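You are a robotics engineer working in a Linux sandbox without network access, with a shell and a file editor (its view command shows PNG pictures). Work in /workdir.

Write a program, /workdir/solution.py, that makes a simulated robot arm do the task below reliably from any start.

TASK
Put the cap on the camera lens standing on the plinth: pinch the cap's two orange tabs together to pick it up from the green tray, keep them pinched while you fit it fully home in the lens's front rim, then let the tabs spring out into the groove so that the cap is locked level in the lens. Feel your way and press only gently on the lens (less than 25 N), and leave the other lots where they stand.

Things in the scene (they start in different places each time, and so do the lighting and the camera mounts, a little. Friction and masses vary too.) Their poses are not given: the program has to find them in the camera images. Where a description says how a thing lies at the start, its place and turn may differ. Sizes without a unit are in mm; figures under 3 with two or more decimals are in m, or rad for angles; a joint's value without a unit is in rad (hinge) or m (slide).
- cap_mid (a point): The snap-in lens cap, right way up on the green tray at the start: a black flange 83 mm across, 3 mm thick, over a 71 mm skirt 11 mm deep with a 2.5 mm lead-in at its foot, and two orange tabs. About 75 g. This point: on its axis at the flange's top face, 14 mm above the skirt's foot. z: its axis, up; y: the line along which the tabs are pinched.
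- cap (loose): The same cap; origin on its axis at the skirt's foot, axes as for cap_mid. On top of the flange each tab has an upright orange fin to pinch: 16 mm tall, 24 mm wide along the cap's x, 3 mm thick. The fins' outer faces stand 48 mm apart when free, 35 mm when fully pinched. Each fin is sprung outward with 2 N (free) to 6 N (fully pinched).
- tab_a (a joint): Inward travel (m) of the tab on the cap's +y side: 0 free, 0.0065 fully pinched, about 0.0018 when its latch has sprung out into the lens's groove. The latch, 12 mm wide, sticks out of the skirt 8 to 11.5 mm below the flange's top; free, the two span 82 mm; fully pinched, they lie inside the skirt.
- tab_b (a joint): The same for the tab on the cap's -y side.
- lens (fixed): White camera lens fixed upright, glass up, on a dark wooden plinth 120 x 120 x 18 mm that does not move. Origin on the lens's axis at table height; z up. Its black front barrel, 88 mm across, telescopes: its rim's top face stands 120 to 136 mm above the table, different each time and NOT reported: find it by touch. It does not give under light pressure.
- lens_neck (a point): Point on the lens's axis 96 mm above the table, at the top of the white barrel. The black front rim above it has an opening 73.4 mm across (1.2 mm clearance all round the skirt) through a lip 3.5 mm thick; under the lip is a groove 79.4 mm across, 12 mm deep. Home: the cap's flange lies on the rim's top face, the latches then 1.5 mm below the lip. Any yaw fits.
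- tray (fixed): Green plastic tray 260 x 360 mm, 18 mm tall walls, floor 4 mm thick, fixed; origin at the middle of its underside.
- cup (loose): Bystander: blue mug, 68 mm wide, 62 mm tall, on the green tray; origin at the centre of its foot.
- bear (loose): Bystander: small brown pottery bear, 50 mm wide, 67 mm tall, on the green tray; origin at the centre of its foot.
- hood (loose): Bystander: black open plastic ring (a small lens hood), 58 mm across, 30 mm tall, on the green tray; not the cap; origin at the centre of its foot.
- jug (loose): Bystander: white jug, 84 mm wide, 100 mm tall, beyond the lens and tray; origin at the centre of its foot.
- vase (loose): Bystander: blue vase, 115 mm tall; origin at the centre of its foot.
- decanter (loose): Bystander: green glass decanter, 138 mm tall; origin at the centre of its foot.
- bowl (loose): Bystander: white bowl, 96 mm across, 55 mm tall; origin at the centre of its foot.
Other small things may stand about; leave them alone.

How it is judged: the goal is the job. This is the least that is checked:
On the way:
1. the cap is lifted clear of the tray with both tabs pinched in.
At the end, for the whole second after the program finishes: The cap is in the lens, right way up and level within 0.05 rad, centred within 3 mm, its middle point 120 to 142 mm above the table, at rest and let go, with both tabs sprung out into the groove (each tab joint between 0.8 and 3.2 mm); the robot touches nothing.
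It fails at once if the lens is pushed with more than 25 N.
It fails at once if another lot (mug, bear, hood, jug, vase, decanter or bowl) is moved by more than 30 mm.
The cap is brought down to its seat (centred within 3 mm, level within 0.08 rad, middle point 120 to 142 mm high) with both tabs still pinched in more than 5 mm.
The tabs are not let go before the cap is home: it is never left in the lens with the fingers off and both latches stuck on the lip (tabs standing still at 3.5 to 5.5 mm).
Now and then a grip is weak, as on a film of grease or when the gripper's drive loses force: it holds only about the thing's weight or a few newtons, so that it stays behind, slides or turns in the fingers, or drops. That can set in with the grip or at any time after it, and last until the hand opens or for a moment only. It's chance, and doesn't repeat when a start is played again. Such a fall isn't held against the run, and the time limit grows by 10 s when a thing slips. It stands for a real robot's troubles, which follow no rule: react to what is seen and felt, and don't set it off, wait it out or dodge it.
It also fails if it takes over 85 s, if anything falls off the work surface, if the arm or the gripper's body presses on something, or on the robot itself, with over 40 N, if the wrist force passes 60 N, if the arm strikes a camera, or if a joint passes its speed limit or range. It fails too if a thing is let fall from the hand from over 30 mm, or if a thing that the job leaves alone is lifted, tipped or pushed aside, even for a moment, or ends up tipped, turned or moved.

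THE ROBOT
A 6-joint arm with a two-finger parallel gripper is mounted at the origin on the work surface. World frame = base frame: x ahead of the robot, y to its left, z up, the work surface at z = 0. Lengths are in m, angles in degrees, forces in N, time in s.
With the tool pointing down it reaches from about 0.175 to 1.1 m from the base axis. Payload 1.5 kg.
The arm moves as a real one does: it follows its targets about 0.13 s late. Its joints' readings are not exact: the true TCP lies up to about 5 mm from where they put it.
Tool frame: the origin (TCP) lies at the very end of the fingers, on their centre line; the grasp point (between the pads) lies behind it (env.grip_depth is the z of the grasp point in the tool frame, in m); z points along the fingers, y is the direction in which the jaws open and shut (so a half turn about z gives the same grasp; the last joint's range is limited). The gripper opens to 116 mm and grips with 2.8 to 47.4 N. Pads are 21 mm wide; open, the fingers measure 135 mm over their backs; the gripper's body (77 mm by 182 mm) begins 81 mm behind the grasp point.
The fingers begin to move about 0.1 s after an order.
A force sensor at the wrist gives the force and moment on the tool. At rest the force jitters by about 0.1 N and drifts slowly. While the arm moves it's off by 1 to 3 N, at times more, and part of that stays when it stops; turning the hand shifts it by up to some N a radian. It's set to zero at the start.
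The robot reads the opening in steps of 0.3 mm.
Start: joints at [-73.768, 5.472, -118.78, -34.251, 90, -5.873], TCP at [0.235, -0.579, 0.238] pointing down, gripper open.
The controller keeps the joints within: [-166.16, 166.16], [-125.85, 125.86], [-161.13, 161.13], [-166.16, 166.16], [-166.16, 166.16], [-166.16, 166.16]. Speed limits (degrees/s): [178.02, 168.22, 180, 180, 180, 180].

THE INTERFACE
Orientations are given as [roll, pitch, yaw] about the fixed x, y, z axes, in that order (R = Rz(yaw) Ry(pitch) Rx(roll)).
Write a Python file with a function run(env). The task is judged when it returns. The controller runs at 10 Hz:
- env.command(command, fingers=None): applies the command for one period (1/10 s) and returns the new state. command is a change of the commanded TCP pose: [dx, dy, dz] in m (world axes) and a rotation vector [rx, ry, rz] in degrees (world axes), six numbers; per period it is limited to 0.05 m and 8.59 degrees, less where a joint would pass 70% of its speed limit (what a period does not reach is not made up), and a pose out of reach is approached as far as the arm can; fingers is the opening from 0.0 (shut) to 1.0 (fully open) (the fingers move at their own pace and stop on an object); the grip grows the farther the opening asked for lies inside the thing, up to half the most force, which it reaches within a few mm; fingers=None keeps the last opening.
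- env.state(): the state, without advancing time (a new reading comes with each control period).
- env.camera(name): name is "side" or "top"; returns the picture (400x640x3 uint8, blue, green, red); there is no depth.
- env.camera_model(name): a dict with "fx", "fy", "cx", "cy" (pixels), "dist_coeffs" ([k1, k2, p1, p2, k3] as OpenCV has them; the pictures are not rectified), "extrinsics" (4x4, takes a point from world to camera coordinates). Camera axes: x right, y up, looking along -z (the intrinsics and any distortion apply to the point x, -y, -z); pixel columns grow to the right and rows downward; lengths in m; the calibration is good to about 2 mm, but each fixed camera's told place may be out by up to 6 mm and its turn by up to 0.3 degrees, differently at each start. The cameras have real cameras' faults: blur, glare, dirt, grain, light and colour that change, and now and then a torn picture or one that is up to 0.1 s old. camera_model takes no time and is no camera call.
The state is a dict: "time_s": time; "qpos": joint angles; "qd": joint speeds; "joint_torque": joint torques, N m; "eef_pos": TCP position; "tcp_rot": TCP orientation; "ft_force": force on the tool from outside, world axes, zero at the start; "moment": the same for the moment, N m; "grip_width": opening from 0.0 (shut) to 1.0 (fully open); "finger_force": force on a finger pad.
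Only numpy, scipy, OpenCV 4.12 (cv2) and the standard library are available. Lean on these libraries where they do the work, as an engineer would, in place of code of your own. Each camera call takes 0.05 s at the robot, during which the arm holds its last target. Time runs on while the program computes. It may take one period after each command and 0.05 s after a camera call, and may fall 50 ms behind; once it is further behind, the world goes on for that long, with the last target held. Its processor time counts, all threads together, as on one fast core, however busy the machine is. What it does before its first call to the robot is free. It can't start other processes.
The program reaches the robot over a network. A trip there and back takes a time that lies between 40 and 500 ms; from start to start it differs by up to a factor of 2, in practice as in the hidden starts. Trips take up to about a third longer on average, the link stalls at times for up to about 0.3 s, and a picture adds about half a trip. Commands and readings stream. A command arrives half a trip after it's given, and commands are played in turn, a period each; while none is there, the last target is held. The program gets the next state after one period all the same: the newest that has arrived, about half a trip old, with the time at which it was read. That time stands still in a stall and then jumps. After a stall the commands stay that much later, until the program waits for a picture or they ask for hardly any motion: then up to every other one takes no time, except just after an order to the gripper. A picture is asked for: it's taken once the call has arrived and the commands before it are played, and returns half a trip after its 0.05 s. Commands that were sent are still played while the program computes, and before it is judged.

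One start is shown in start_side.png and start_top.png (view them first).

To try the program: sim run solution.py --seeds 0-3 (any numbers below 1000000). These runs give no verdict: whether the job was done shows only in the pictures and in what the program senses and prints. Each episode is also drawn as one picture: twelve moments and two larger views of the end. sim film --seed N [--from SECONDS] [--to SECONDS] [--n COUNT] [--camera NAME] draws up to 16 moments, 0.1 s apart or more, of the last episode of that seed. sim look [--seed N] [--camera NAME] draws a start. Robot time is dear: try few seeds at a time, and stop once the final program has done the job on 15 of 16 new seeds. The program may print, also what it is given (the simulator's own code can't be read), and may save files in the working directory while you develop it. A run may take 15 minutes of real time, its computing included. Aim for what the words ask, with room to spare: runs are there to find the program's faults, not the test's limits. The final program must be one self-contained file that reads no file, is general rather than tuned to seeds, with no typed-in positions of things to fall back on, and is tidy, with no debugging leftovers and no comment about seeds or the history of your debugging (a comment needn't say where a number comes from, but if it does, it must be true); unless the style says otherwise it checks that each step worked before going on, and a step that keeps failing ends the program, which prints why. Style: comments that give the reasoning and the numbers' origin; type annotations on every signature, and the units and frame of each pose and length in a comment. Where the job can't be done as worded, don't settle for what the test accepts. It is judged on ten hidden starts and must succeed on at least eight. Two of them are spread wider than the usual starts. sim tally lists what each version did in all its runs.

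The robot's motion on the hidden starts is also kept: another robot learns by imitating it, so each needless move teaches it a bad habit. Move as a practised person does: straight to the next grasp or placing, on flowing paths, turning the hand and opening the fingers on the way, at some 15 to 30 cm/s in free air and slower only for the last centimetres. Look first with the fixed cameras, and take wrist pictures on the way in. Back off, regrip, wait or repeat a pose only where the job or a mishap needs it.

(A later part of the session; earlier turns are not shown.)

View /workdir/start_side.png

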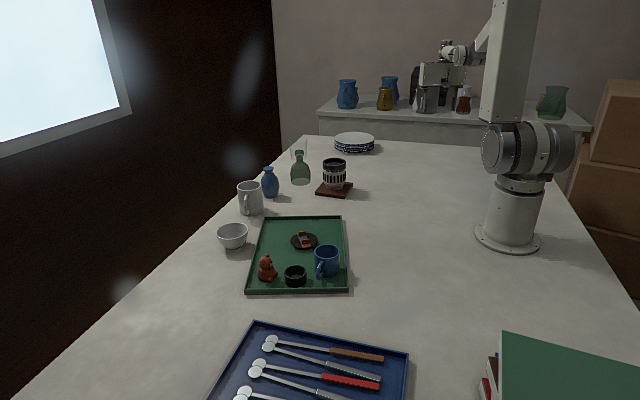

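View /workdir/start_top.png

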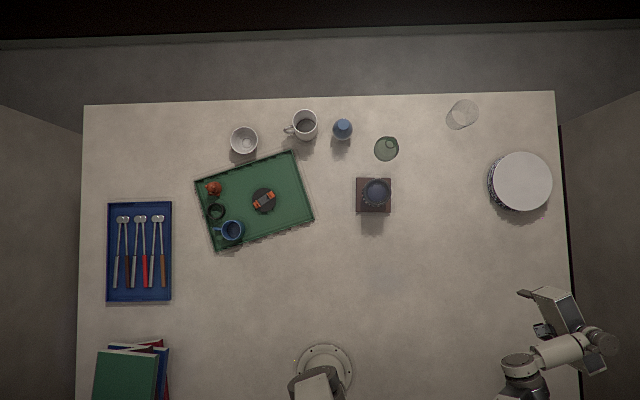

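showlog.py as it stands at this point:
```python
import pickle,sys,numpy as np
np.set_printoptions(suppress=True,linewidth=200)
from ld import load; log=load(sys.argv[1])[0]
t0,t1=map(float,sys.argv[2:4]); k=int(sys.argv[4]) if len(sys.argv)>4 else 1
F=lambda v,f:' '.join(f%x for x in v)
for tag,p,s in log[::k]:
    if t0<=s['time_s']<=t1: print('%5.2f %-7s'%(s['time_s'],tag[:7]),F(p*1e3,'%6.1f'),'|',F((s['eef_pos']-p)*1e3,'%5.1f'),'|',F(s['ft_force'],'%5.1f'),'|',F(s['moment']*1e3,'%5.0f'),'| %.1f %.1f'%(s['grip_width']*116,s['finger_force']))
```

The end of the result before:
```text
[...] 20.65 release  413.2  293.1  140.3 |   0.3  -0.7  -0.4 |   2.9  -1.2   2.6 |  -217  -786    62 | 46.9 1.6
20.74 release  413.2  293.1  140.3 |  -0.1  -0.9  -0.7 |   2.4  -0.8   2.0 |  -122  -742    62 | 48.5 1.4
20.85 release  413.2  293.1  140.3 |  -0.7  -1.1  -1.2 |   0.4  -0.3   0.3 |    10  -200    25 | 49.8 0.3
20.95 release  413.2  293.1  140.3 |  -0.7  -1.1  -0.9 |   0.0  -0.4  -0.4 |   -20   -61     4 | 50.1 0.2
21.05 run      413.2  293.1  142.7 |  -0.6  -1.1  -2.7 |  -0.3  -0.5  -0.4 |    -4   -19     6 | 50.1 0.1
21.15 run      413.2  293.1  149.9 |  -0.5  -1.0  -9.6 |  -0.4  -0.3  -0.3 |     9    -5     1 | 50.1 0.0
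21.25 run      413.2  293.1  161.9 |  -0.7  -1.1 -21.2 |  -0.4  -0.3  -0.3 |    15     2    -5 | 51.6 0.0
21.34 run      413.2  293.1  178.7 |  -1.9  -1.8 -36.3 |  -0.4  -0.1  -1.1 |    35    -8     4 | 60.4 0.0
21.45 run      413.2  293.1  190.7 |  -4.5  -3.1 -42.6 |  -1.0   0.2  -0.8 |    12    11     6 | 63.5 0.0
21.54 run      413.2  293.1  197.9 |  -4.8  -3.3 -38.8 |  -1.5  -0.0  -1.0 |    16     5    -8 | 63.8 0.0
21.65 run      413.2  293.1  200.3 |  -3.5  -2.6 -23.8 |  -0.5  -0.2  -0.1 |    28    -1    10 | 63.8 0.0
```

```bash
cd /workdir; python3 showlog.py data/run4.pkl 16 32; python3 showlog.py data/run4.pkl 32 85 50; for s in 2 5; do python3 showlog.py data/run$s.pkl 0 85 | grep -B8 -A12 -m1 release; done; python3 showlog.py data/run3.pkl 5 8
```

```text
16.08 creep_d  576.3 -294.1  153.8 |   0.1  -0.6   2.1 |   0.1  -0.1  -0.3 |     0     2    -5 | 33.8 23.7
16.18 creep_d  576.3 -294.1  153.4 |   0.1  -0.5   2.1 |   0.0  -0.0  -0.4 |    -2    -4     0 | 33.8 23.7
16.28 creep_d  576.3 -294.1  153.0 |   0.1  -0.6   2.1 |   0.2  -0.2  -0.6 |    -5    -4    11 | 33.8 23.7
16.38 creep_d  576.3 -294.1  152.6 |   0.1  -0.5   2.1 |   0.1  -0.3  -0.6 |     0     3     1 | 33.8 23.7
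16.48 creep_d  576.3 -294.1  152.2 |   0.1  -0.5   2.1 |  -0.0  -0.1  -0.3 |    -2   -16     7 | 33.8 23.7
16.58 creep_d  576.3 -294.1  151.8 |   0.2  -0.6   2.3 |   0.0  -0.3   0.9 |    52   120    -5 | 33.8 23.7
16.68 creep_d  576.3 -294.1  151.4 |   0.4  -0.8   2.6 |  -0.0   0.2   2.7 |    79   201   -10 | 33.8 23.7
16.78 seat     576.3 -294.1  153.5 |   0.6  -0.9   0.4 |  -0.6   0.3   4.5 |   160   362    -6 | 33.8 23.7
16.88 seat     576.3 -294.1  153.5 |   0.7  -1.0   0.2 |  -1.5   0.8   6.5 |   266   528    -4 | 34.1 23.7
16.98 seat     576.3 -294.1  153.5 |   0.9  -1.1   0.1 |  -1.5   0.8   7.5 |   338   606    16 | 34.1 23.7
17.08 seat     576.3 -294.1  153.5 |   0.9  -1.1   0.1 |  -1.5   1.0   7.3 |   336   594     7 | 34.1 23.7
17.18 seat     576.3 -294.1  157.6 |   0.9  -1.1  -4.0 |  -1.7   1.0   7.3 |   336   602     7 | 34.1 23.7
17.28 seat     576.3 -294.1  157.6 |   0.9  -1.1  -4.0 |  -1.5   1.1   7.7 |   342   601     4 | 34.1 23.7
17.38 seat     577.5 -294.7  157.4 |  -0.3  -0.5  -3.8 |  -1.6   1.0   7.4 |   331   596     0 | 34.1 23.7
17.48 seat     581.1 -296.4  156.8 |  -4.2   1.3  -2.9 |   1.2  -0.5   4.5 |    -7   -74    -1 | 33.8 23.7
17.58 seat     582.4 -296.9  156.6 |  -6.3   2.4  -2.6 |   0.8  -0.1   2.3 |   -61   -37     9 | 33.8 23.7
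17.68 seat     582.4 -296.9  156.6 |  -6.8   2.8  -2.7 |   1.2  -0.4   4.0 |  -106   -75    -2 | 33.8 23.7
17.78 seat     582.4 -296.9  156.6 |  -5.8   2.2  -1.6 |   0.2   0.1  -0.8 |    26    10     1 | 33.8 23.7
17.88 seat     582.4 -296.9  156.6 |  -2.4  -0.0   1.2 |   0.2   0.1  -0.6 |    -6   -25     7 | 33.8 23.7
17.98 seat     582.4 -296.9  155.6 |  -0.7  -1.2   2.9 |   0.5  -0.3  -0.6 |    -9   -22     4 | 33.8 23.7
18.07 creep_d  582.4 -296.9  155.6 |  -0.7  -1.1   2.3 |   0.1  -0.1  -0.6 |    -1   -12   -16 | 33.8 23.7
18.18 creep_d  582.4 -296.9  155.2 |  -0.9  -1.0   2.1 |   0.0  -0.4  -0.4 |    -6   -10     1 | 33.8 23.7
18.28 creep_d  582.4 -296.9  154.8 |  -1.0  -0.9   1.7 |   0.4  -0.1  -1.1 |     3   -17     1 | 33.8 23.7
18.38 creep_d  582.4 -296.9  154.4 |  -1.1  -0.9   1.4 |   0.3  -0.2  -0.7 |    -7   -11     3 | 33.8 23.7
18.48 creep_d  582.4 -296.9  154.0 |  -1.1  -0.7   1.3 |   0.3  -0.2  -0.8 |    -2    -1    -3 | 33.8 23.7
18.58 creep_d  582.4 -296.9  153.6 |  -0.9  -0.1   1.3 |   0.2  -0.3  -0.5 |     5   -13     3 | 33.8 23.7
18.68 creep_d  582.4 -296.9  153.2 |  -0.8   0.1   1.4 |  -0.1  -0.1  -0.7 |     9    -3     3 | 33.8 23.7
18.78 creep_d  582.4 -296.9  152.8 |  -0.2  -0.2   1.8 |   0.0  -0.2  -0.7 |    -6   -10     3 | 33.8 23.7
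18.88 creep_d  582.4 -296.9  152.4 |   0.1  -0.3   2.1 |  -0.0  -0.2  -0.4 |     0   -15    -0 | 33.8 23.7
18.98 creep_d  582.4 -296.9  152.0 |   0.3  -0.4   2.3 |  -0.1  -0.3  -0.6 |     7   -10    10 | 33.8 23.7
19.08 creep_d  582.4 -296.9  151.6 |   0.4  -0.6   2.4 |   0.3  -0.4  -0.4 |    -2    -6     5 | 33.8 23.7
19.18 creep_d  582.4 -296.9  151.2 |   0.6  -0.6   2.6 |  -0.0   0.1  -0.7 |     9    -3    -5 | 33.8 23.7
19.28 creep_d  582.4 -296.9  150.8 |   0.7  -0.7   2.7 |   0.1  -0.3  -0.7 |     4   -16    -9 | 33.8 23.7
19.38 creep_d  582.4 -296.9  150.4 |   0.8  -0.8   2.7 |  -0.1  -0.3  -0.3 |     3    27    -1 | 33.8 23.7
19.48 creep_d  582.4 -296.9  150.2 |   0.9  -0.9   2.8 |  -1.0  -0.1   0.9 |    58   248    16 | 33.8 23.7
19.58 creep_d  582.4 -296.9  149.9 |   1.0  -1.0   2.8 |  -3.0   0.4   2.9 |   177   623    32 | 33.8 23.7
19.68 seat     582.4 -296.9  152.2 |   1.1  -1.0   0.4 |  -5.0   1.1   5.3 |   320  1026    54 | 33.8 23.7
19.78 seat     582.4 -296.9  152.2 |   1.1  -1.1   0.2 |  -6.6   2.2   7.0 |   500  1313    73 | 34.1 23.7
19.88 seat     582.4 -296.9  152.2 |   1.1  -1.2   0.2 |  -7.0   2.1   7.8 |   543  1436    87 | 34.1 23.8
19.98 seat     582.4 -296.9  152.2 |   1.1  -1.2   0.2 |  -7.0   2.3   7.6 |   531  1436    74 | 34.1 23.8
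20.07 seat     580.5 -296.3  152.2 |   3.0  -1.8   0.2 |  -7.1   2.3   7.7 |   524  1446    74 | 34.1 23.8
20.18 seat     580.5 -296.3  152.2 |   3.0  -1.8   0.2 |  -7.1   2.2   7.9 |   526  1449    66 | 34.1 23.8
20.28 seat     580.5 -296.3  152.2 |   3.0  -1.8   0.2 |  -7.0   2.3   7.8 |   532  1439    78 | 34.1 23.8
20.38 seat     580.5 -296.3  152.2 |   3.0  -1.8   0.2 |  -7.0   2.3   7.4 |   537  1441    72 | 34.1 23.8
20.48 seat     580.5 -296.3  152.2 |   3.0  -1.8   0.2 |  -7.0   2.0   7.8 |   536  1430    76 | 34.1 23.8
20.57 creep_d  580.5 -296.3  151.8 |   3.0  -1.8   0.6 |  -7.1   2.3   8.0 |   537  1437    78 | 34.1 23.8
20.68 seat     580.5 -296.3  151.9 |   3.0  -1.8   0.5 |  -7.3   2.0   7.7 |   543  1435    74 | 34.1 23.8
20.78 seat     580.5 -296.3  151.9 |   3.0  -1.8   0.5 |  -7.0   2.2   7.6 |   530  1446    68 | 34.1 23.8
20.88 seat     580.5 -296.3  151.9 |   3.0  -1.8   0.5 |  -7.2   2.4   7.6 |   525  1439    77 | 34.1 23.8
20.98 seat     580.5 -296.3  151.9 |   3.0  -1.8   0.5 |  -7.3   2.0   7.5 |   533  1443    85 | 34.1 23.8
21.08 seat     578.6 -295.7  151.9 |   4.9  -2.4   0.5 |  -7.2   2.2   7.5 |   535  1441    75 | 34.1 23.8
21.18 seat     578.6 -295.7  151.9 |   4.9  -2.4   0.5 |  -7.1   2.2   7.8 |   531  1441    85 | 34.1 23.8
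21.28 seat     578.6 -295.7  151.9 |   4.9  -2.4   0.5 |  -7.0   2.3   7.6 |   520  1419    76 | 34.1 23.8
21.38 seat     578.6 -295.7  151.9 |   4.1  -2.0   0.0 |  -1.2  -1.2   1.9 |  -245   296   -24 | 33.8 23.7
21.48 seat     578.6 -295.7  151.9 |   2.6  -1.1  -0.5 |   0.3  -2.2   0.5 |  -518   -80   -36 | 33.8 23.7
21.58 creep_d  578.6 -295.7  151.5 |   1.9  -0.6   0.5 |   0.4  -2.2   0.7 |  -491  -171    -7 | 33.8 23.7
21.68 creep_d  578.6 -295.7  151.1 |   1.5  -0.3   1.4 |   1.2  -1.6   0.7 |  -390  -244   -14 | 33.8 23.7
21.77 creep_d  578.6 -295.7  150.7 |   1.2  -0.1   2.1 |   1.4  -1.9   0.8 |  -435  -284     0 | 33.8 23.7
21.88 creep_d  578.6 -295.7  150.3 |   1.1  -0.1   2.5 |   2.2  -3.0   1.3 |  -573  -466   -20 | 33.8 23.7
21.98 creep_d  578.6 -295.7  149.9 |   1.1  -0.1   2.9 |   1.9  -2.7   1.6 |  -523  -416   -20 | 33.8 23.7
22.08 creep_d  578.6 -295.7  149.8 |   1.1  -0.1   3.0 |   2.0  -2.6   2.1 |  -533  -420   -11 | 33.8 23.7
22.18 creep_d  578.6 -295.7  149.8 |   1.1  -0.1   3.0 |   2.0  -2.9   2.2 |  -622  -372     5 | 33.8 23.7
22.28 creep_d  578.6 -295.7  149.8 |   1.1  -0.0   3.0 |   2.0  -3.2   2.4 |  -669  -350     3 | 33.8 23.7
22.38 creep_d  578.6 -295.7  149.8 |   1.1  -0.1   3.0 |   2.5  -3.4   2.9 |  -638  -362     3 | 33.8 23.7
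22.48 seat     578.6 -295.7  152.2 |   1.0  -0.2   0.4 |   2.8  -2.1   2.8 |  -414  -526   -38 | 33.8 23.7
22.58 seat     578.6 -295.7  152.2 |   0.8  -0.4   0.4 |   3.0  -2.4   2.6 |  -401  -578   -33 | 33.8 23.7
22.68 seat     578.6 -295.7  152.2 |   0.7  -0.5   0.3 |   3.0  -2.1   2.4 |  -354  -587   -31 | 33.8 23.7
22.78 seat     578.6 -295.7  152.2 |   0.7  -0.5   0.3 |   2.8  -1.9   2.3 |  -335  -580   -30 | 33.8 23.7
22.88 seat     580.3 -296.7  152.2 |  -1.0   0.5   0.3 |   3.0  -1.8   2.5 |  -311  -586   -34 | 33.8 23.7
22.98 seat     580.3 -296.7  152.2 |  -1.1   0.6   0.3 |   4.7  -3.0   3.1 |  -536  -944   -47 | 33.8 23.7
23.08 seat     580.3 -296.7  152.2 |  -1.1   0.6   0.3 |   5.1  -3.2   3.8 |  -608 -1117   -58 | 33.8 23.7
23.18 seat     580.3 -296.7  152.2 |  -1.2   0.6   0.2 |   5.9  -3.6   4.1 |  -688 -1254   -63 | 33.8 23.7
23.28 seat     580.3 -296.7  152.2 |  -1.2   0.6   0.2 |   6.2  -3.7   4.5 |  -713 -1296   -72 | 33.8 23.7
23.38 creep_d  580.3 -296.7  151.8 |  -1.2   0.6   0.6 |   6.1  -3.8   4.2 |  -726 -1304   -61 | 33.8 23.7
23.48 seat     580.3 -296.7  152.0 |  -1.2   0.6   0.5 |   6.0  -3.8   4.5 |  -723 -1305   -72 | 33.8 23.7
23.58 seat     580.3 -296.7  152.0 |  -1.2   0.6   0.5 |   6.1  -3.9   4.5 |  -723 -1305   -68 | 33.8 23.7
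23.68 seat     580.3 -296.7  152.0 |  -1.2   0.6   0.5 |   6.3  -3.7   4.5 |  -720 -1308   -66 | 33.8 23.7
23.77 seat     580.3 -296.7  152.0 |  -1.2   0.6   0.5 |   6.1  -3.6   4.2 |  -720 -1316   -62 | 33.8 23.7
23.88 seat     582.0 -297.7  152.0 |  -2.9   1.6   0.5 |   6.1  -3.7   4.4 |  -714 -1308   -73 | 33.8 23.7
23.98 seat     582.0 -297.7  152.0 |  -2.9   1.6   0.5 |   6.1  -3.7   4.3 |  -716 -1309   -66 | 33.8 23.7
24.08 seat     582.0 -297.7  152.0 |  -2.9   1.6   0.5 |   6.2  -3.8   5.0 |  -734 -1309   -64 | 33.8 23.7
24.18 seat     582.0 -297.7  152.0 |  -2.6   1.3  -0.0 |   3.1  -3.5   5.9 |  -658  -546    -4 | 33.8 23.7
24.28 seat     582.0 -297.7  152.0 |  -2.2   1.0  -0.5 |   2.4  -3.7   5.3 |  -686  -412    13 | 33.8 23.7
24.38 creep_d  582.0 -297.7  151.6 |  -2.2   1.0  -0.2 |   2.5  -3.6   5.5 |  -713  -437    15 | 33.8 23.7
24.48 creep_d  582.0 -297.7  151.2 |  -2.2   1.0   0.2 |   2.6  -3.8   5.4 |  -716  -431     8 | 33.8 23.7
24.58 creep_d  582.0 -297.7  150.8 |  -2.2   1.0   0.6 |   2.3  -3.8   5.5 |  -717  -434    13 | 33.8 23.7
24.68 creep_d  582.0 -297.7  150.4 |  -2.2   1.0   1.0 |   2.6  -3.8   5.4 |  -718  -437    16 | 33.8 23.7
24.78 creep_d  582.0 -297.7  150.0 |  -2.2   0.9   1.1 |   3.6  -5.3   7.9 |  -938  -648    16 | 34.1 23.7
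24.88 seat     582.0 -297.7  150.6 |  -2.2   0.9  -0.1 |   5.2  -6.8  -1.4 | -1557 -1222     7 | 33.8 23.7
24.98 seat     582.0 -297.7  150.6 |  -2.3   0.8  -0.7 |   7.7  -8.8   2.1 | -1930 -1698    -5 | 33.8 23.7
25.08 seat     582.0 -297.7  150.6 |  -2.3   0.8  -1.0 |   7.1  -8.5   1.0 | -1942 -1624     6 | 33.8 23.7
25.18 seat     582.0 -297.7  150.6 |  -2.3   0.8  -1.0 |   7.1  -8.6   1.1 | -1943 -1616     1 | 33.8 23.7
25.27 seat     583.3 -299.3  150.6 |  -3.6   2.3  -1.0 |   6.9  -8.7   1.1 | -1947 -1605    11 | 33.8 23.7
25.38 seat     583.3 -299.3  150.6 |  -3.6   2.3  -1.0 |   7.2  -8.7   1.2 | -1947 -1614     7 | 33.8 23.7
25.48 seat     583.3 -299.3  150.6 |  -3.6   2.3  -1.0 |   7.4  -8.1   0.9 | -1858 -1621     3 | 33.8 23.7
25.58 seat     583.3 -299.3  150.6 |  -3.5   1.9  -1.4 |   4.0  -2.8   0.7 |  -619  -857   -20 | 33.8 23.7
25.68 seat     583.3 -299.3  150.6 |  -3.4   1.8  -2.1 |   3.1  -2.2   0.2 |  -458  -637     0 | 33.8 23.7
25.78 creep_d  583.3 -299.3  150.2 |  -3.2   1.7  -1.8 |   0.8  -0.5  -0.5 |  -111  -158     9 | 33.8 23.7
25.88 creep_d  583.3 -299.3  149.8 |  -2.7   1.3  -1.0 |   0.3  -0.3  -0.6 |     3   -17    -1 | 33.8 23.7
25.98 creep_d  583.3 -299.3  149.4 |  -1.7   0.7   0.2 |   0.0  -0.0  -0.4 |     5   -22    -2 | 33.8 23.7
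26.08 creep_d  583.3 -299.3  149.0 |  -1.3   0.4   0.8 |  -1.9   1.3   0.1 |   281   472     2 | 33.8 23.7
26.18 creep_d  583.3 -299.3  148.6 |  -1.3   0.4   0.8 |  -2.1   1.0   0.1 |   247   524    -1 | 33.8 23.7
26.27 creep_d  583.3 -299.3  148.2 |  -1.3   0.4   0.9 |  -2.9   1.2   0.2 |   310   663     0 | 33.8 23.7
26.38 creep_d  583.3 -299.3  147.8 |  -1.3   0.4   0.9 |  -3.1   1.4  -0.0 |   307   691    -5 | 33.8 23.7
26.48 creep_d  583.3 -299.3  147.4 |  -1.2   0.3   1.0 |  -5.1   2.3   1.1 |   531  1099    -4 | 33.8 23.7
26.58 creep_d  583.3 -299.3  147.0 |  -1.1   0.3   1.1 |  -5.7   2.7   1.0 |   621  1335    -9 | 33.8 23.7
26.68 seat     583.3 -299.3  147.6 |  -1.1   0.3   0.2 |  -6.4   3.0   1.5 |   695  1501    -8 | 33.8 23.7
26.78 seat     583.3 -299.3  147.6 |  -1.1   0.3  -0.2 |  -6.8   3.1   0.8 |   727  1555   -12 | 33.8 23.7
26.88 seat     583.3 -299.3  147.6 |  -1.1   0.2  -0.6 |  -7.8   3.4   2.2 |   820  1715    -5 | 33.8 23.7
26.98 seat     583.3 -299.3  147.6 |  -1.1   0.3  -0.6 |  -6.5   3.0   0.2 |   690  1503    -7 | 33.8 23.7
27.08 seat     581.5 -298.4  147.6 |   0.7  -0.6  -0.6 |  -6.4   3.0   0.2 |   685  1498   -14 | 33.8 23.7
27.18 seat     581.5 -298.4  147.6 |   0.7  -0.6  -0.6 |  -6.4   3.0   0.4 |   678  1500   -14 | 33.8 23.7
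27.28 seat     581.5 -298.4  147.6 |   0.7  -0.6  -0.6 |  -6.5   3.1   0.3 |   678  1491   -12 | 33.8 23.7
27.38 seat     581.5 -298.4  147.6 |   0.7  -0.6  -0.6 |  -6.7   3.1   0.2 |   688  1497    -6 | 33.8 23.7
27.48 seat     581.5 -298.4  147.6 |   0.7  -0.6  -0.6 |  -6.6   3.0   0.4 |   684  1502    -1 | 33.8 23.7
27.58 creep_d  581.5 -298.4  147.2 |   0.7  -0.6  -0.2 |  -6.5   3.1   0.4 |   679  1501   -11 | 33.8 23.7
27.68 seat     581.5 -298.4  146.5 |   0.7  -0.6   0.5 |  -6.4   2.8   0.3 |   689  1498   -12 | 33.8 23.7
27.78 seat     581.5 -298.4  146.5 |   0.7  -0.6   0.5 |  -6.5   3.1   0.5 |   680  1498    -7 | 33.8 23.7
27.88 seat     581.5 -298.4  146.5 |   0.8  -0.6   0.5 |  -7.9   3.7   0.3 |   849  1807   -12 | 33.8 23.7
27.98 seat     581.5 -298.4  146.5 |   0.8  -0.7   0.6 |  -8.7   4.3  -0.0 |   955  1990    -5 | 33.8 23.7
28.08 seat     579.7 -297.5  146.5 |   2.6  -1.6   0.6 |  -9.2   4.1  -0.0 |  1002  2078    -5 | 33.8 23.7
28.18 seat     579.7 -297.5  146.5 |   2.6  -1.6   0.6 |  -9.1   4.4  -0.1 |  1008  2094    -6 | 33.8 23.7
28.28 seat     579.7 -297.5  146.5 |   2.6  -1.6   0.6 |  -9.5   4.4   0.2 |  1028  2137    -1 | 33.8 23.7
28.38 seat     579.7 -297.5  146.5 |   2.6  -1.5   0.4 |  -7.8   3.5   0.8 |   815  1780    -5 | 33.8 23.7
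28.48 seat     579.7 -297.5  146.5 |   2.5  -1.5   0.3 |  -6.9   3.1   1.7 |   699  1574    -7 | 33.8 23.7
28.58 creep_d  579.7 -297.5  146.1 |   2.5  -1.5   0.7 |  -7.1   2.9   1.3 |   711  1579    -9 | 33.8 23.7
28.68 seat     579.7 -297.5  146.3 |   2.5  -1.5   0.5 |  -7.1   3.0   1.4 |   699  1585   -14 | 33.8 23.7
28.78 seat     579.7 -297.5  146.3 |   2.5  -1.5   0.5 |  -6.9   3.0   1.4 |   711  1583    -1 | 33.8 23.7
28.88 seat     579.7 -297.5  146.3 |   2.5  -1.5   0.5 |  -6.8   3.0   1.6 |   697  1586   -18 | 33.8 23.7
28.98 seat     579.7 -297.5  146.3 |   2.5  -1.5   0.5 |  -7.2   2.8   1.3 |   712  1585     1 | 33.8 23.7
29.08 seat     577.9 -296.7  146.3 |   4.3  -2.3   0.5 |  -6.9   3.0   1.5 |   709  1585    -3 | 33.8 23.7
29.18 seat     577.9 -296.7  146.3 |   4.3  -2.3   0.5 |  -7.0   2.8   1.4 |   710  1582   -13 | 33.8 23.7
29.28 seat     577.9 -296.7  146.3 |   4.3  -2.3   0.5 |  -7.0   2.9   1.7 |   692  1551    -9 | 33.8 23.7
29.38 seat     577.9 -296.7  146.3 |   4.1  -2.1   0.1 |  -2.7   0.7   0.2 |   208   583   -16 | 33.8 23.7
29.48 seat     577.9 -296.7  146.3 |   3.7  -1.9   0.5 |   0.5   0.1  -0.6 |    28   -30    -5 | 33.8 23.7
29.58 creep_d  577.9 -296.7  145.9 |   2.5  -1.7   1.3 |  -0.1  -0.5  -0.7 |    -3    -4     3 | 33.8 23.7
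29.68 creep_d  577.9 -296.7  145.5 |   1.7  -1.4   2.0 |   2.6  -0.8  -1.6 |  -109  -609     4 | 33.8 23.7
29.78 creep_d  577.9 -296.7  145.1 |   1.6  -1.3   2.9 |   3.8  -1.2  -1.4 |  -202  -859     7 | 33.8 23.7
29.88 creep_d  577.9 -296.7  144.9 |   1.6  -1.3   3.0 |   4.8  -1.7  -1.3 |  -288 -1054    20 | 33.8 23.7
29.98 creep_d  577.9 -296.7  144.9 |   1.5  -1.3   3.0 |   5.2  -1.8  -0.5 |  -353 -1188    21 | 33.8 23.7
30.08 creep_d  577.9 -296.7  144.9 |   1.6  -1.3   3.0 |   5.2  -1.6  -0.2 |  -323 -1121    23 | 33.8 23.7
30.18 creep_d  577.9 -296.7  144.9 |   1.6  -1.3   3.0 |   5.3  -1.6  -0.0 |  -339 -1155    23 | 33.8 23.7
30.28 creep_d  577.9 -296.7  144.9 |   1.6  -1.3   3.0 |   5.2  -1.6   0.2 |  -330 -1138    13 | 33.8 23.7
30.38 creep_d  577.9 -296.7  144.9 |   1.6  -1.3   3.0 |   5.0  -1.5  -0.0 |  -317 -1124    17 | 33.8 23.7
30.48 creep_d  577.9 -296.7  144.9 |   1.6  -1.3   3.0 |   5.0  -1.7  -0.1 |  -323 -1118    16 | 33.8 23.7
30.58 creep_d  577.9 -296.7  144.9 |   1.6  -1.3   3.0 |   5.0  -1.5  -0.1 |  -316 -1110    22 | 33.8 23.7
30.68 creep_d  577.9 -296.7  144.9 |   1.6  -1.3   3.0 |   5.1  -1.6   0.2 |  -317 -1133    11 | 33.8 23.7
30.78 creep_d  577.9 -296.7  144.9 |   1.6  -1.3   3.0 |   5.0  -1.4   0.3 |  -317 -1128    14 | 33.8 23.7
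30.88 creep_d  577.9 -296.7  144.9 |   1.6  -1.3   3.0 |   5.3  -1.5  -0.1 |  -316 -1125    16 | 33.8 23.7
30.98 creep_d  577.9 -296.7  144.9 |   1.6  -1.3   3.0 |   5.1  -1.9   0.2 |  -316 -1123    22 | 33.8 23.7
31.08 creep_d  577.9 -296.7  144.9 |   1.6  -1.3   3.0 |   5.0  -1.5  -0.1 |  -309 -1120    18 | 33.8 23.7
31.18 creep_d  577.9 -296.7  144.9 |   1.6  -1.3   3.0 |   5.2  -1.6   0.0 |  -304 -1127    13 | 33.8 23.7
31.27 creep_d  577.9 -296.7  144.9 |   1.6  -1.3   3.0 |   5.2  -1.5  -0.1 |  -313 -1123    13 | 33.8 23.7
31.38 creep_d  577.9 -296.7  144.9 |   1.6  -1.3   3.0 |   4.9  -1.4  -0.0 |  -317 -1118    14 | 33.8 23.7
31.48 creep_d  577.9 -296.7  144.9 |   1.6  -1.3   3.0 |   5.2  -1.6   0.2 |  -319 -1122    23 | 33.8 23.7
31.58 creep_d  577.9 -296.7  144.9 |   1.6  -1.3   3.0 |   5.0  -1.8   0.2 |  -322 -1121    21 | 33.8 23.7
31.68 creep_d  577.9 -296.7  144.9 |   1.6  -1.3   3.0 |   5.3  -1.4   0.1 |  -320 -1125    20 | 33.8 23.7
31.79 creep_d  577.9 -296.7  144.9 |   1.6  -1.3   3.0 |   5.3  -1.6  -0.3 |  -318 -1118    23 | 33.8 23.7
31.88 creep_d  577.9 -296.7  144.9 |   1.6  -1.3   3.0 |   5.1  -1.9   0.3 |  -314 -1124    11 | 33.8 23.7
31.98 creep_d  577.9 -296.7  144.9 |   1.6  -1.3   3.0 |   5.2  -1.3  -0.3 |  -320 -1124    21 | 33.8 23.7
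36.98 creep_d  577.9 -296.7  144.9 |   1.6  -1.3   3.0 |   5.3  -1.6   0.1 |  -321 -1115    15 | 33.8 23.7
41.98 creep_d  577.9 -296.7  144.9 |   1.6  -1.3   3.0 |   5.1  -1.5  -0.2 |  -310 -1121    23 | 33.8 23.7
46.98 creep_d  577.9 -296.7  144.9 |   1.6  -1.3   3.0 |   5.2  -1.7  -0.1 |  -313 -1122    27 | 33.8 23.7
51.98 creep_d  577.9 -296.7  144.9 |   1.6  -1.3   3.0 |   5.3  -1.6  -0.2 |  -313 -1124    16 | 33.8 23.7
56.98 creep_d  577.9 -296.7  144.9 |   1.6  -1.3   3.0 |   5.4  -1.4  -0.0 |  -310 -1124    26 | 33.8 23.7
61.98 creep_d  577.9 -296.7  144.9 |   1.6  -1.3   3.0 |   5.5  -1.5   0.0 |  -308 -1121    13 | 33.8 23.7
66.98 creep_d  577.9 -296.7  144.9 |   1.6  -1.3   3.0 |   5.2  -1.8   0.1 |  -314 -1120    19 | 33.8 23.7
71.98 creep_d  577.9 -296.7  144.9 |   1.6  -1.3   3.0 |   5.0  -1.8   0.1 |  -316 -1123    12 | 33.8 23.7
76.98 creep_d  577.9 -296.7  144.9 |   1.6  -1.3   3.0 |   5.0  -1.6   0.4 |  -314 -1132    24 | 33.8 23.7
81.98 creep_d  577.9 -296.7  144.9 |   1.6  -1.3   3.0 |   5.2  -1.9   0.0 |  -319 -1117    19 | 33.8 23.7
20.04 creep_d  593.8 -191.0  139.4 |   0.2  -0.5   2.5 |  -0.0  -0.1  -0.8 |    -9    19    -5 | 33.8 23.7
20.14 creep_d  593.8 -191.0  139.0 |   0.2  -0.5   2.6 |  -0.2  -0.1  -0.7 |   -17    85     3 | 33.8 23.7
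20.24 creep_d  593.8 -191.0  138.6 |   0.3  -0.6   2.7 |  -0.9  -0.3  -0.7 |   -59   175    11 | 33.8 23.7
20.34 creep_d  593.8 -191.0  138.3 |   0.4  -0.6   2.7 |  -2.5   0.1   3.8 |    67   536    12 | 33.8 23.7
20.44 seat     593.8 -191.0  140.5 |   0.5  -0.7   0.5 |  -4.5   0.9   7.1 |   168   987    22 | 33.8 23.7
20.54 seat     593.8 -191.0  140.5 |   0.6  -0.7   0.4 |  -6.7   1.4  10.3 |   274  1568    31 | 34.1 23.7
20.65 seat     593.8 -191.0  140.5 |   0.7  -0.8   0.4 | -10.2   2.2  14.5 |   451  2272    38 | 34.1 23.7
20.74 seat     593.8 -191.0  140.5 |   0.8  -0.8   0.4 | -11.3   2.5  16.0 |   526  2504    40 | 34.1 23.7
20.84 release  593.8 -191.0  140.5 |   0.8  -0.8   0.4 | -11.1   2.4  15.8 |   516  2510    34 | 34.1 23.7
20.94 release  593.8 -191.0  140.5 |   0.8  -0.8   0.4 | -11.3   2.6  15.7 |   511  2506    47 | 34.1 23.7
21.04 release  593.8 -191.0  140.5 |   0.8  -0.8   0.4 | -11.2   2.7  15.8 |   513  2511    37 | 34.1 23.7
21.14 release  593.8 -191.0  140.5 |   0.8  -0.8   0.4 | -11.1   2.7  15.6 |   522  2504    48 | 34.1 23.7
21.24 release  593.8 -191.0  140.5 |   0.8  -0.8   0.3 | -10.5   2.4  14.5 |   456  2346    42 | 34.1 20.5
21.34 release  593.8 -191.0  140.5 |   0.8  -0.8   0.3 |  -0.7   0.4   3.8 |    81   202    16 | 36.0 5.6
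21.43 release  593.8 -191.0  140.5 |   0.8  -0.8   0.3 |  -0.6   0.5   3.6 |    72   182    26 | 37.6 5.0
21.54 release  593.8 -191.0  140.5 |   0.8  -0.8   0.3 |  -0.4   0.6   3.4 |    67   169    23 | 39.7 4.4
21.64 release  593.8 -191.0  140.5 |   0.8  -0.8   0.3 |  -0.3   0.4   3.2 |    64   166    33 | 41.6 3.8
21.74 release  593.8 -191.0  140.5 |   0.2  -0.7  -0.2 |  -2.6  -2.0   3.1 |  -415   607     9 | 43.8 1.6
21.84 release  593.8 -191.0  140.5 |  -0.0  -0.6  -0.3 |  -1.9  -1.8   2.6 |  -331   505    -2 | 45.7 1.3
21.94 release  593.8 -191.0  140.5 |  -0.2  -0.5  -0.5 |  -0.0  -0.3   0.2 |     9    -5    16 | 47.6 0.0
22.04 release  593.8 -191.0  140.5 |  -0.2  -0.4  -0.5 |   0.1  -0.3  -0.2 |    -1     6    -4 | 49.8 0.0
15.12 creep_d  567.4  100.7  141.8 |   0.1  -0.4   1.8 |  -0.9  -0.2  -0.5 |    91    96    50 | 33.8 23.7
15.22 creep_d  567.4  100.7  141.4 |   0.1  -0.4   1.9 |  -1.2  -0.6   0.5 |    86   169    49 | 33.8 23.7
15.26 creep_d  567.4  100.7  141.0 |   0.2  -0.3   2.2 |  -1.4  -0.8   1.3 |    69   238    60 | 33.8 23.7
15.42 creep_d  567.4  100.7  140.6 |   0.6  -0.2   2.5 |  -2.8  -0.3   5.4 |   227   648    46 | 33.8 23.7
15.52 seat     567.4  100.7  142.6 |   0.8  -0.1   0.5 |  -4.4  -0.3   7.4 |   256   916    31 | 34.1 23.7
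15.62 seat     567.4  100.7  142.6 |   0.9  -0.1   0.5 |  -5.6   0.2   9.2 |   264  1261    21 | 34.1 23.7
15.72 seat     567.4  100.7  142.6 |   1.0  -0.1   0.4 |  -8.6  -0.2  14.0 |   257  1941    11 | 34.1 23.7
15.82 seat     567.4  100.7  142.6 |   1.0  -0.1   0.4 |  -8.5  -0.4  13.8 |   247  1914    10 | 34.1 23.7
15.92 release  567.4  100.7  142.6 |   1.0  -0.1   0.4 |  -8.7  -0.5  13.5 |   257  1919    18 | 34.1 23.7
16.02 release  567.4  100.7  142.6 |   1.0  -0.1   0.4 |  -8.3  -0.4  13.6 |   247  1930    15 | 34.1 23.7
16.12 release  567.4  100.7  142.6 |   1.0  -0.1   0.4 |  -8.7  -0.3  13.7 |   244  1931    14 | 34.1 23.7
16.22 release  567.4  100.7  142.6 |   1.0  -0.1   0.3 |  -1.1  -0.9   2.5 |    42   266    20 | 35.7 5.7
16.32 release  567.4  100.7  142.6 |   1.0  -0.1   0.3 |  -1.1  -1.4   2.4 |    29   242    34 | 37.6 5.1
16.42 release  567.4  100.7  142.6 |   1.0  -0.1   0.3 |  -1.1  -1.2   2.5 |    47   230    27 | 39.4 4.5
16.52 release  567.4  100.7  142.6 |   0.9  -0.1   0.2 |   0.4  -0.4   3.4 |   162   -72    37 | 41.3 3.9
16.62 release  567.4  100.7  142.6 |   0.7  -0.1   0.2 |  -0.6   1.7   4.1 |   543   101    41 | 43.5 2.2
16.72 release  567.4  100.7  142.6 |  -0.1  -0.1  -0.4 |  -1.3   1.8   2.5 |   560   232    38 | 45.4 1.3
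16.82 release  567.4  100.7  142.6 |  -0.2  -0.2  -0.5 |  -0.4  -1.0  -0.0 |   -27    23    39 | 47.3 0.0
16.92 release  567.4  100.7  142.6 |  -0.3  -0.2  -0.6 |  -0.6  -1.0  -0.1 |   -33    32    54 | 49.1 0.0
17.02 release  567.4  100.7  142.6 |  -0.1  -0.2   0.0 |  -0.4  -0.8   0.3 |   -43    17    45 | 49.8 0.0
17.12 release  567.4  100.7  142.6 |  -0.0  -0.2   0.5 |  -0.4  -1.1   0.0 |   -36    15    49 | 50.1 0.0
 5.04 creep_d  450.5 -347.5   20.9 |  -0.0  -0.3   1.8 |  -0.5  -0.1  -0.1 |    19     4     7 | 52.9 0.0
 5.14 creep_d  450.5 -347.5   20.5 |  -0.0  -0.2   1.8 |  -0.5  -0.3  -0.0 |    22    -5     2 | 52.9 0.0
 5.23 creep_d  450.5 -347.5   20.1 |  -0.1  -0.2   1.8 |  -0.5  -0.2  -0.2 |    24    -1     3 | 52.9 0.0
 5.34 creep_d  450.5 -347.5   19.7 |  -0.1  -0.2   1.8 |  -0.7  -0.1  -0.3 |    30     5     3 | 52.9 0.0
 5.43 creep_d  450.5 -347.5   19.3 |  -0.1  -0.2   1.8 |  -0.5  -0.2  -0.0 |    17    -4     2 | 52.9 0.0
 5.53 creep_d  450.5 -347.5   18.9 |  -0.0  -0.2   1.9 |  -1.0   0.7   2.6 |   121    89    -0 | 52.9 1.4
 5.64 pick     450.5 -347.5   24.3 |   0.2  -0.5  -3.6 |  -1.7   1.0   5.9 |   208   176     9 | 52.9 3.1
 5.74 pick     450.5 -347.5   24.3 |   0.4  -0.7  -3.6 |  -2.3   2.0   9.1 |   298   261     2 | 52.9 4.5
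 5.83 pick     450.5 -347.5   24.3 |   0.4  -0.7  -3.6 |  -1.8   1.3   7.9 |   226   184     5 | 52.9 4.1
 5.94 pick     450.5 -347.5   24.3 |  -0.1  -0.2  -2.9 |  -0.3   0.0  -0.4 |     8     6     5 | 52.9 0.0
 6.04 pick     450.5 -347.5   24.3 |  -0.1  -0.2  -1.5 |  -0.7  -0.3   0.0 |    14     3    12 | 52.9 0.0
 6.14 set_fin  450.5 -347.5   24.3 |   0.0  -0.3  -0.5 |  -0.5  -0.2  -0.4 |    26    11    -2 | 52.9 0.0
 6.23 set_fin  450.5 -347.5   24.3 |   0.1  -0.4   0.0 |  -0.7  -0.2  -0.1 |    18     3    -3 | 52.9 0.0
 6.33 set_fin  450.5 -347.5   24.3 |   0.1  -0.4   0.4 |  -0.5  -0.3  -0.4 |    17    -2    10 | 51.9 0.0
 6.44 set_fin  450.5 -347.5   24.3 |   0.1  -0.3   0.5 |  -0.4  -0.0  -1.1 |    15     6     5 | 41.0 5.2
 6.54 set_fin  450.5 -347.5   24.3 |   0.2  -0.4   0.7 |  -0.6  -0.0  -0.6 |    25   -10     2 | 36.3 22.7
 6.63 set_fin  450.5 -347.5   24.3 |   0.2  -0.4   0.8 |  -0.3   0.1  -0.9 |    18     7    -5 | 36.3 22.7
 6.74 carry    450.5 -347.5   27.2 |   0.2  -0.4  -2.2 |  -0.5  -0.2  -0.9 |    18     4    -7 | 36.3 22.7
 6.84 carry    450.5 -347.5   36.0 |   0.2  -0.4 -11.0 |  -0.5  -0.1  -0.9 |    22    11     1 | 36.3 22.7
 6.93 carry    450.5 -347.5   50.6 |  -0.1  -0.2 -25.3 |  -0.4   0.0  -1.2 |    33    14    -4 | 36.3 22.7
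 7.04 carry    450.5 -347.5   71.1 |  -0.2  -0.1 -42.1 |  -0.5  -0.7  -1.8 |    11    10    -7 | 36.3 22.7
 7.13 carry    450.5 -347.5   97.5 |  -0.1  -0.2 -60.0 |   0.0  -0.0  -2.8 |    11    18    -6 | 36.3 22.7
 7.24 carry    450.5 -346.7  125.1 |   0.0  -1.1 -71.0 |   0.1  -0.2  -2.0 |     1    -8    -5 | 36.3 22.7
 7.32 carry    450.1 -339.9  151.8 |  -0.3  -7.2 -83.1 |  -0.7  -0.5  -1.5 |   -12   -13    -7 | 36.3 22.7
 7.44 carry    449.2 -323.4  173.7 |  -2.2 -21.0 -75.9 |  -0.8  -0.0  -1.6 |    26    21     3 | 36.3 22.7
 7.53 carry    447.9 -299.0  186.1 |  -1.5 -43.6 -63.7 |   0.7  -0.9  -1.5 |   -18    11     4 | 36.3 22.7
 7.64 carry    446.5 -271.7  189.9 |   0.4 -63.6 -38.4 |  -1.1  -0.8  -1.1 |   -32    39    -4 | 36.3 22.7
 7.74 carry    445.0 -244.1  190.0 |   4.6 -77.8 -13.6 |  -0.4  -1.7   0.1 |   -80   -12     3 | 36.3 22.7
 7.83 carry    443.5 -216.5  190.0 |   6.9 -85.3   0.3 |  -0.1  -1.7   0.2 |   -38   -12    -3 | 36.3 22.7
 7.93 carry    442.0 -188.9  190.0 |   6.5 -85.4   4.5 |  -1.1  -0.1   0.1 |    20    10    -4 | 36.3 22.7
```

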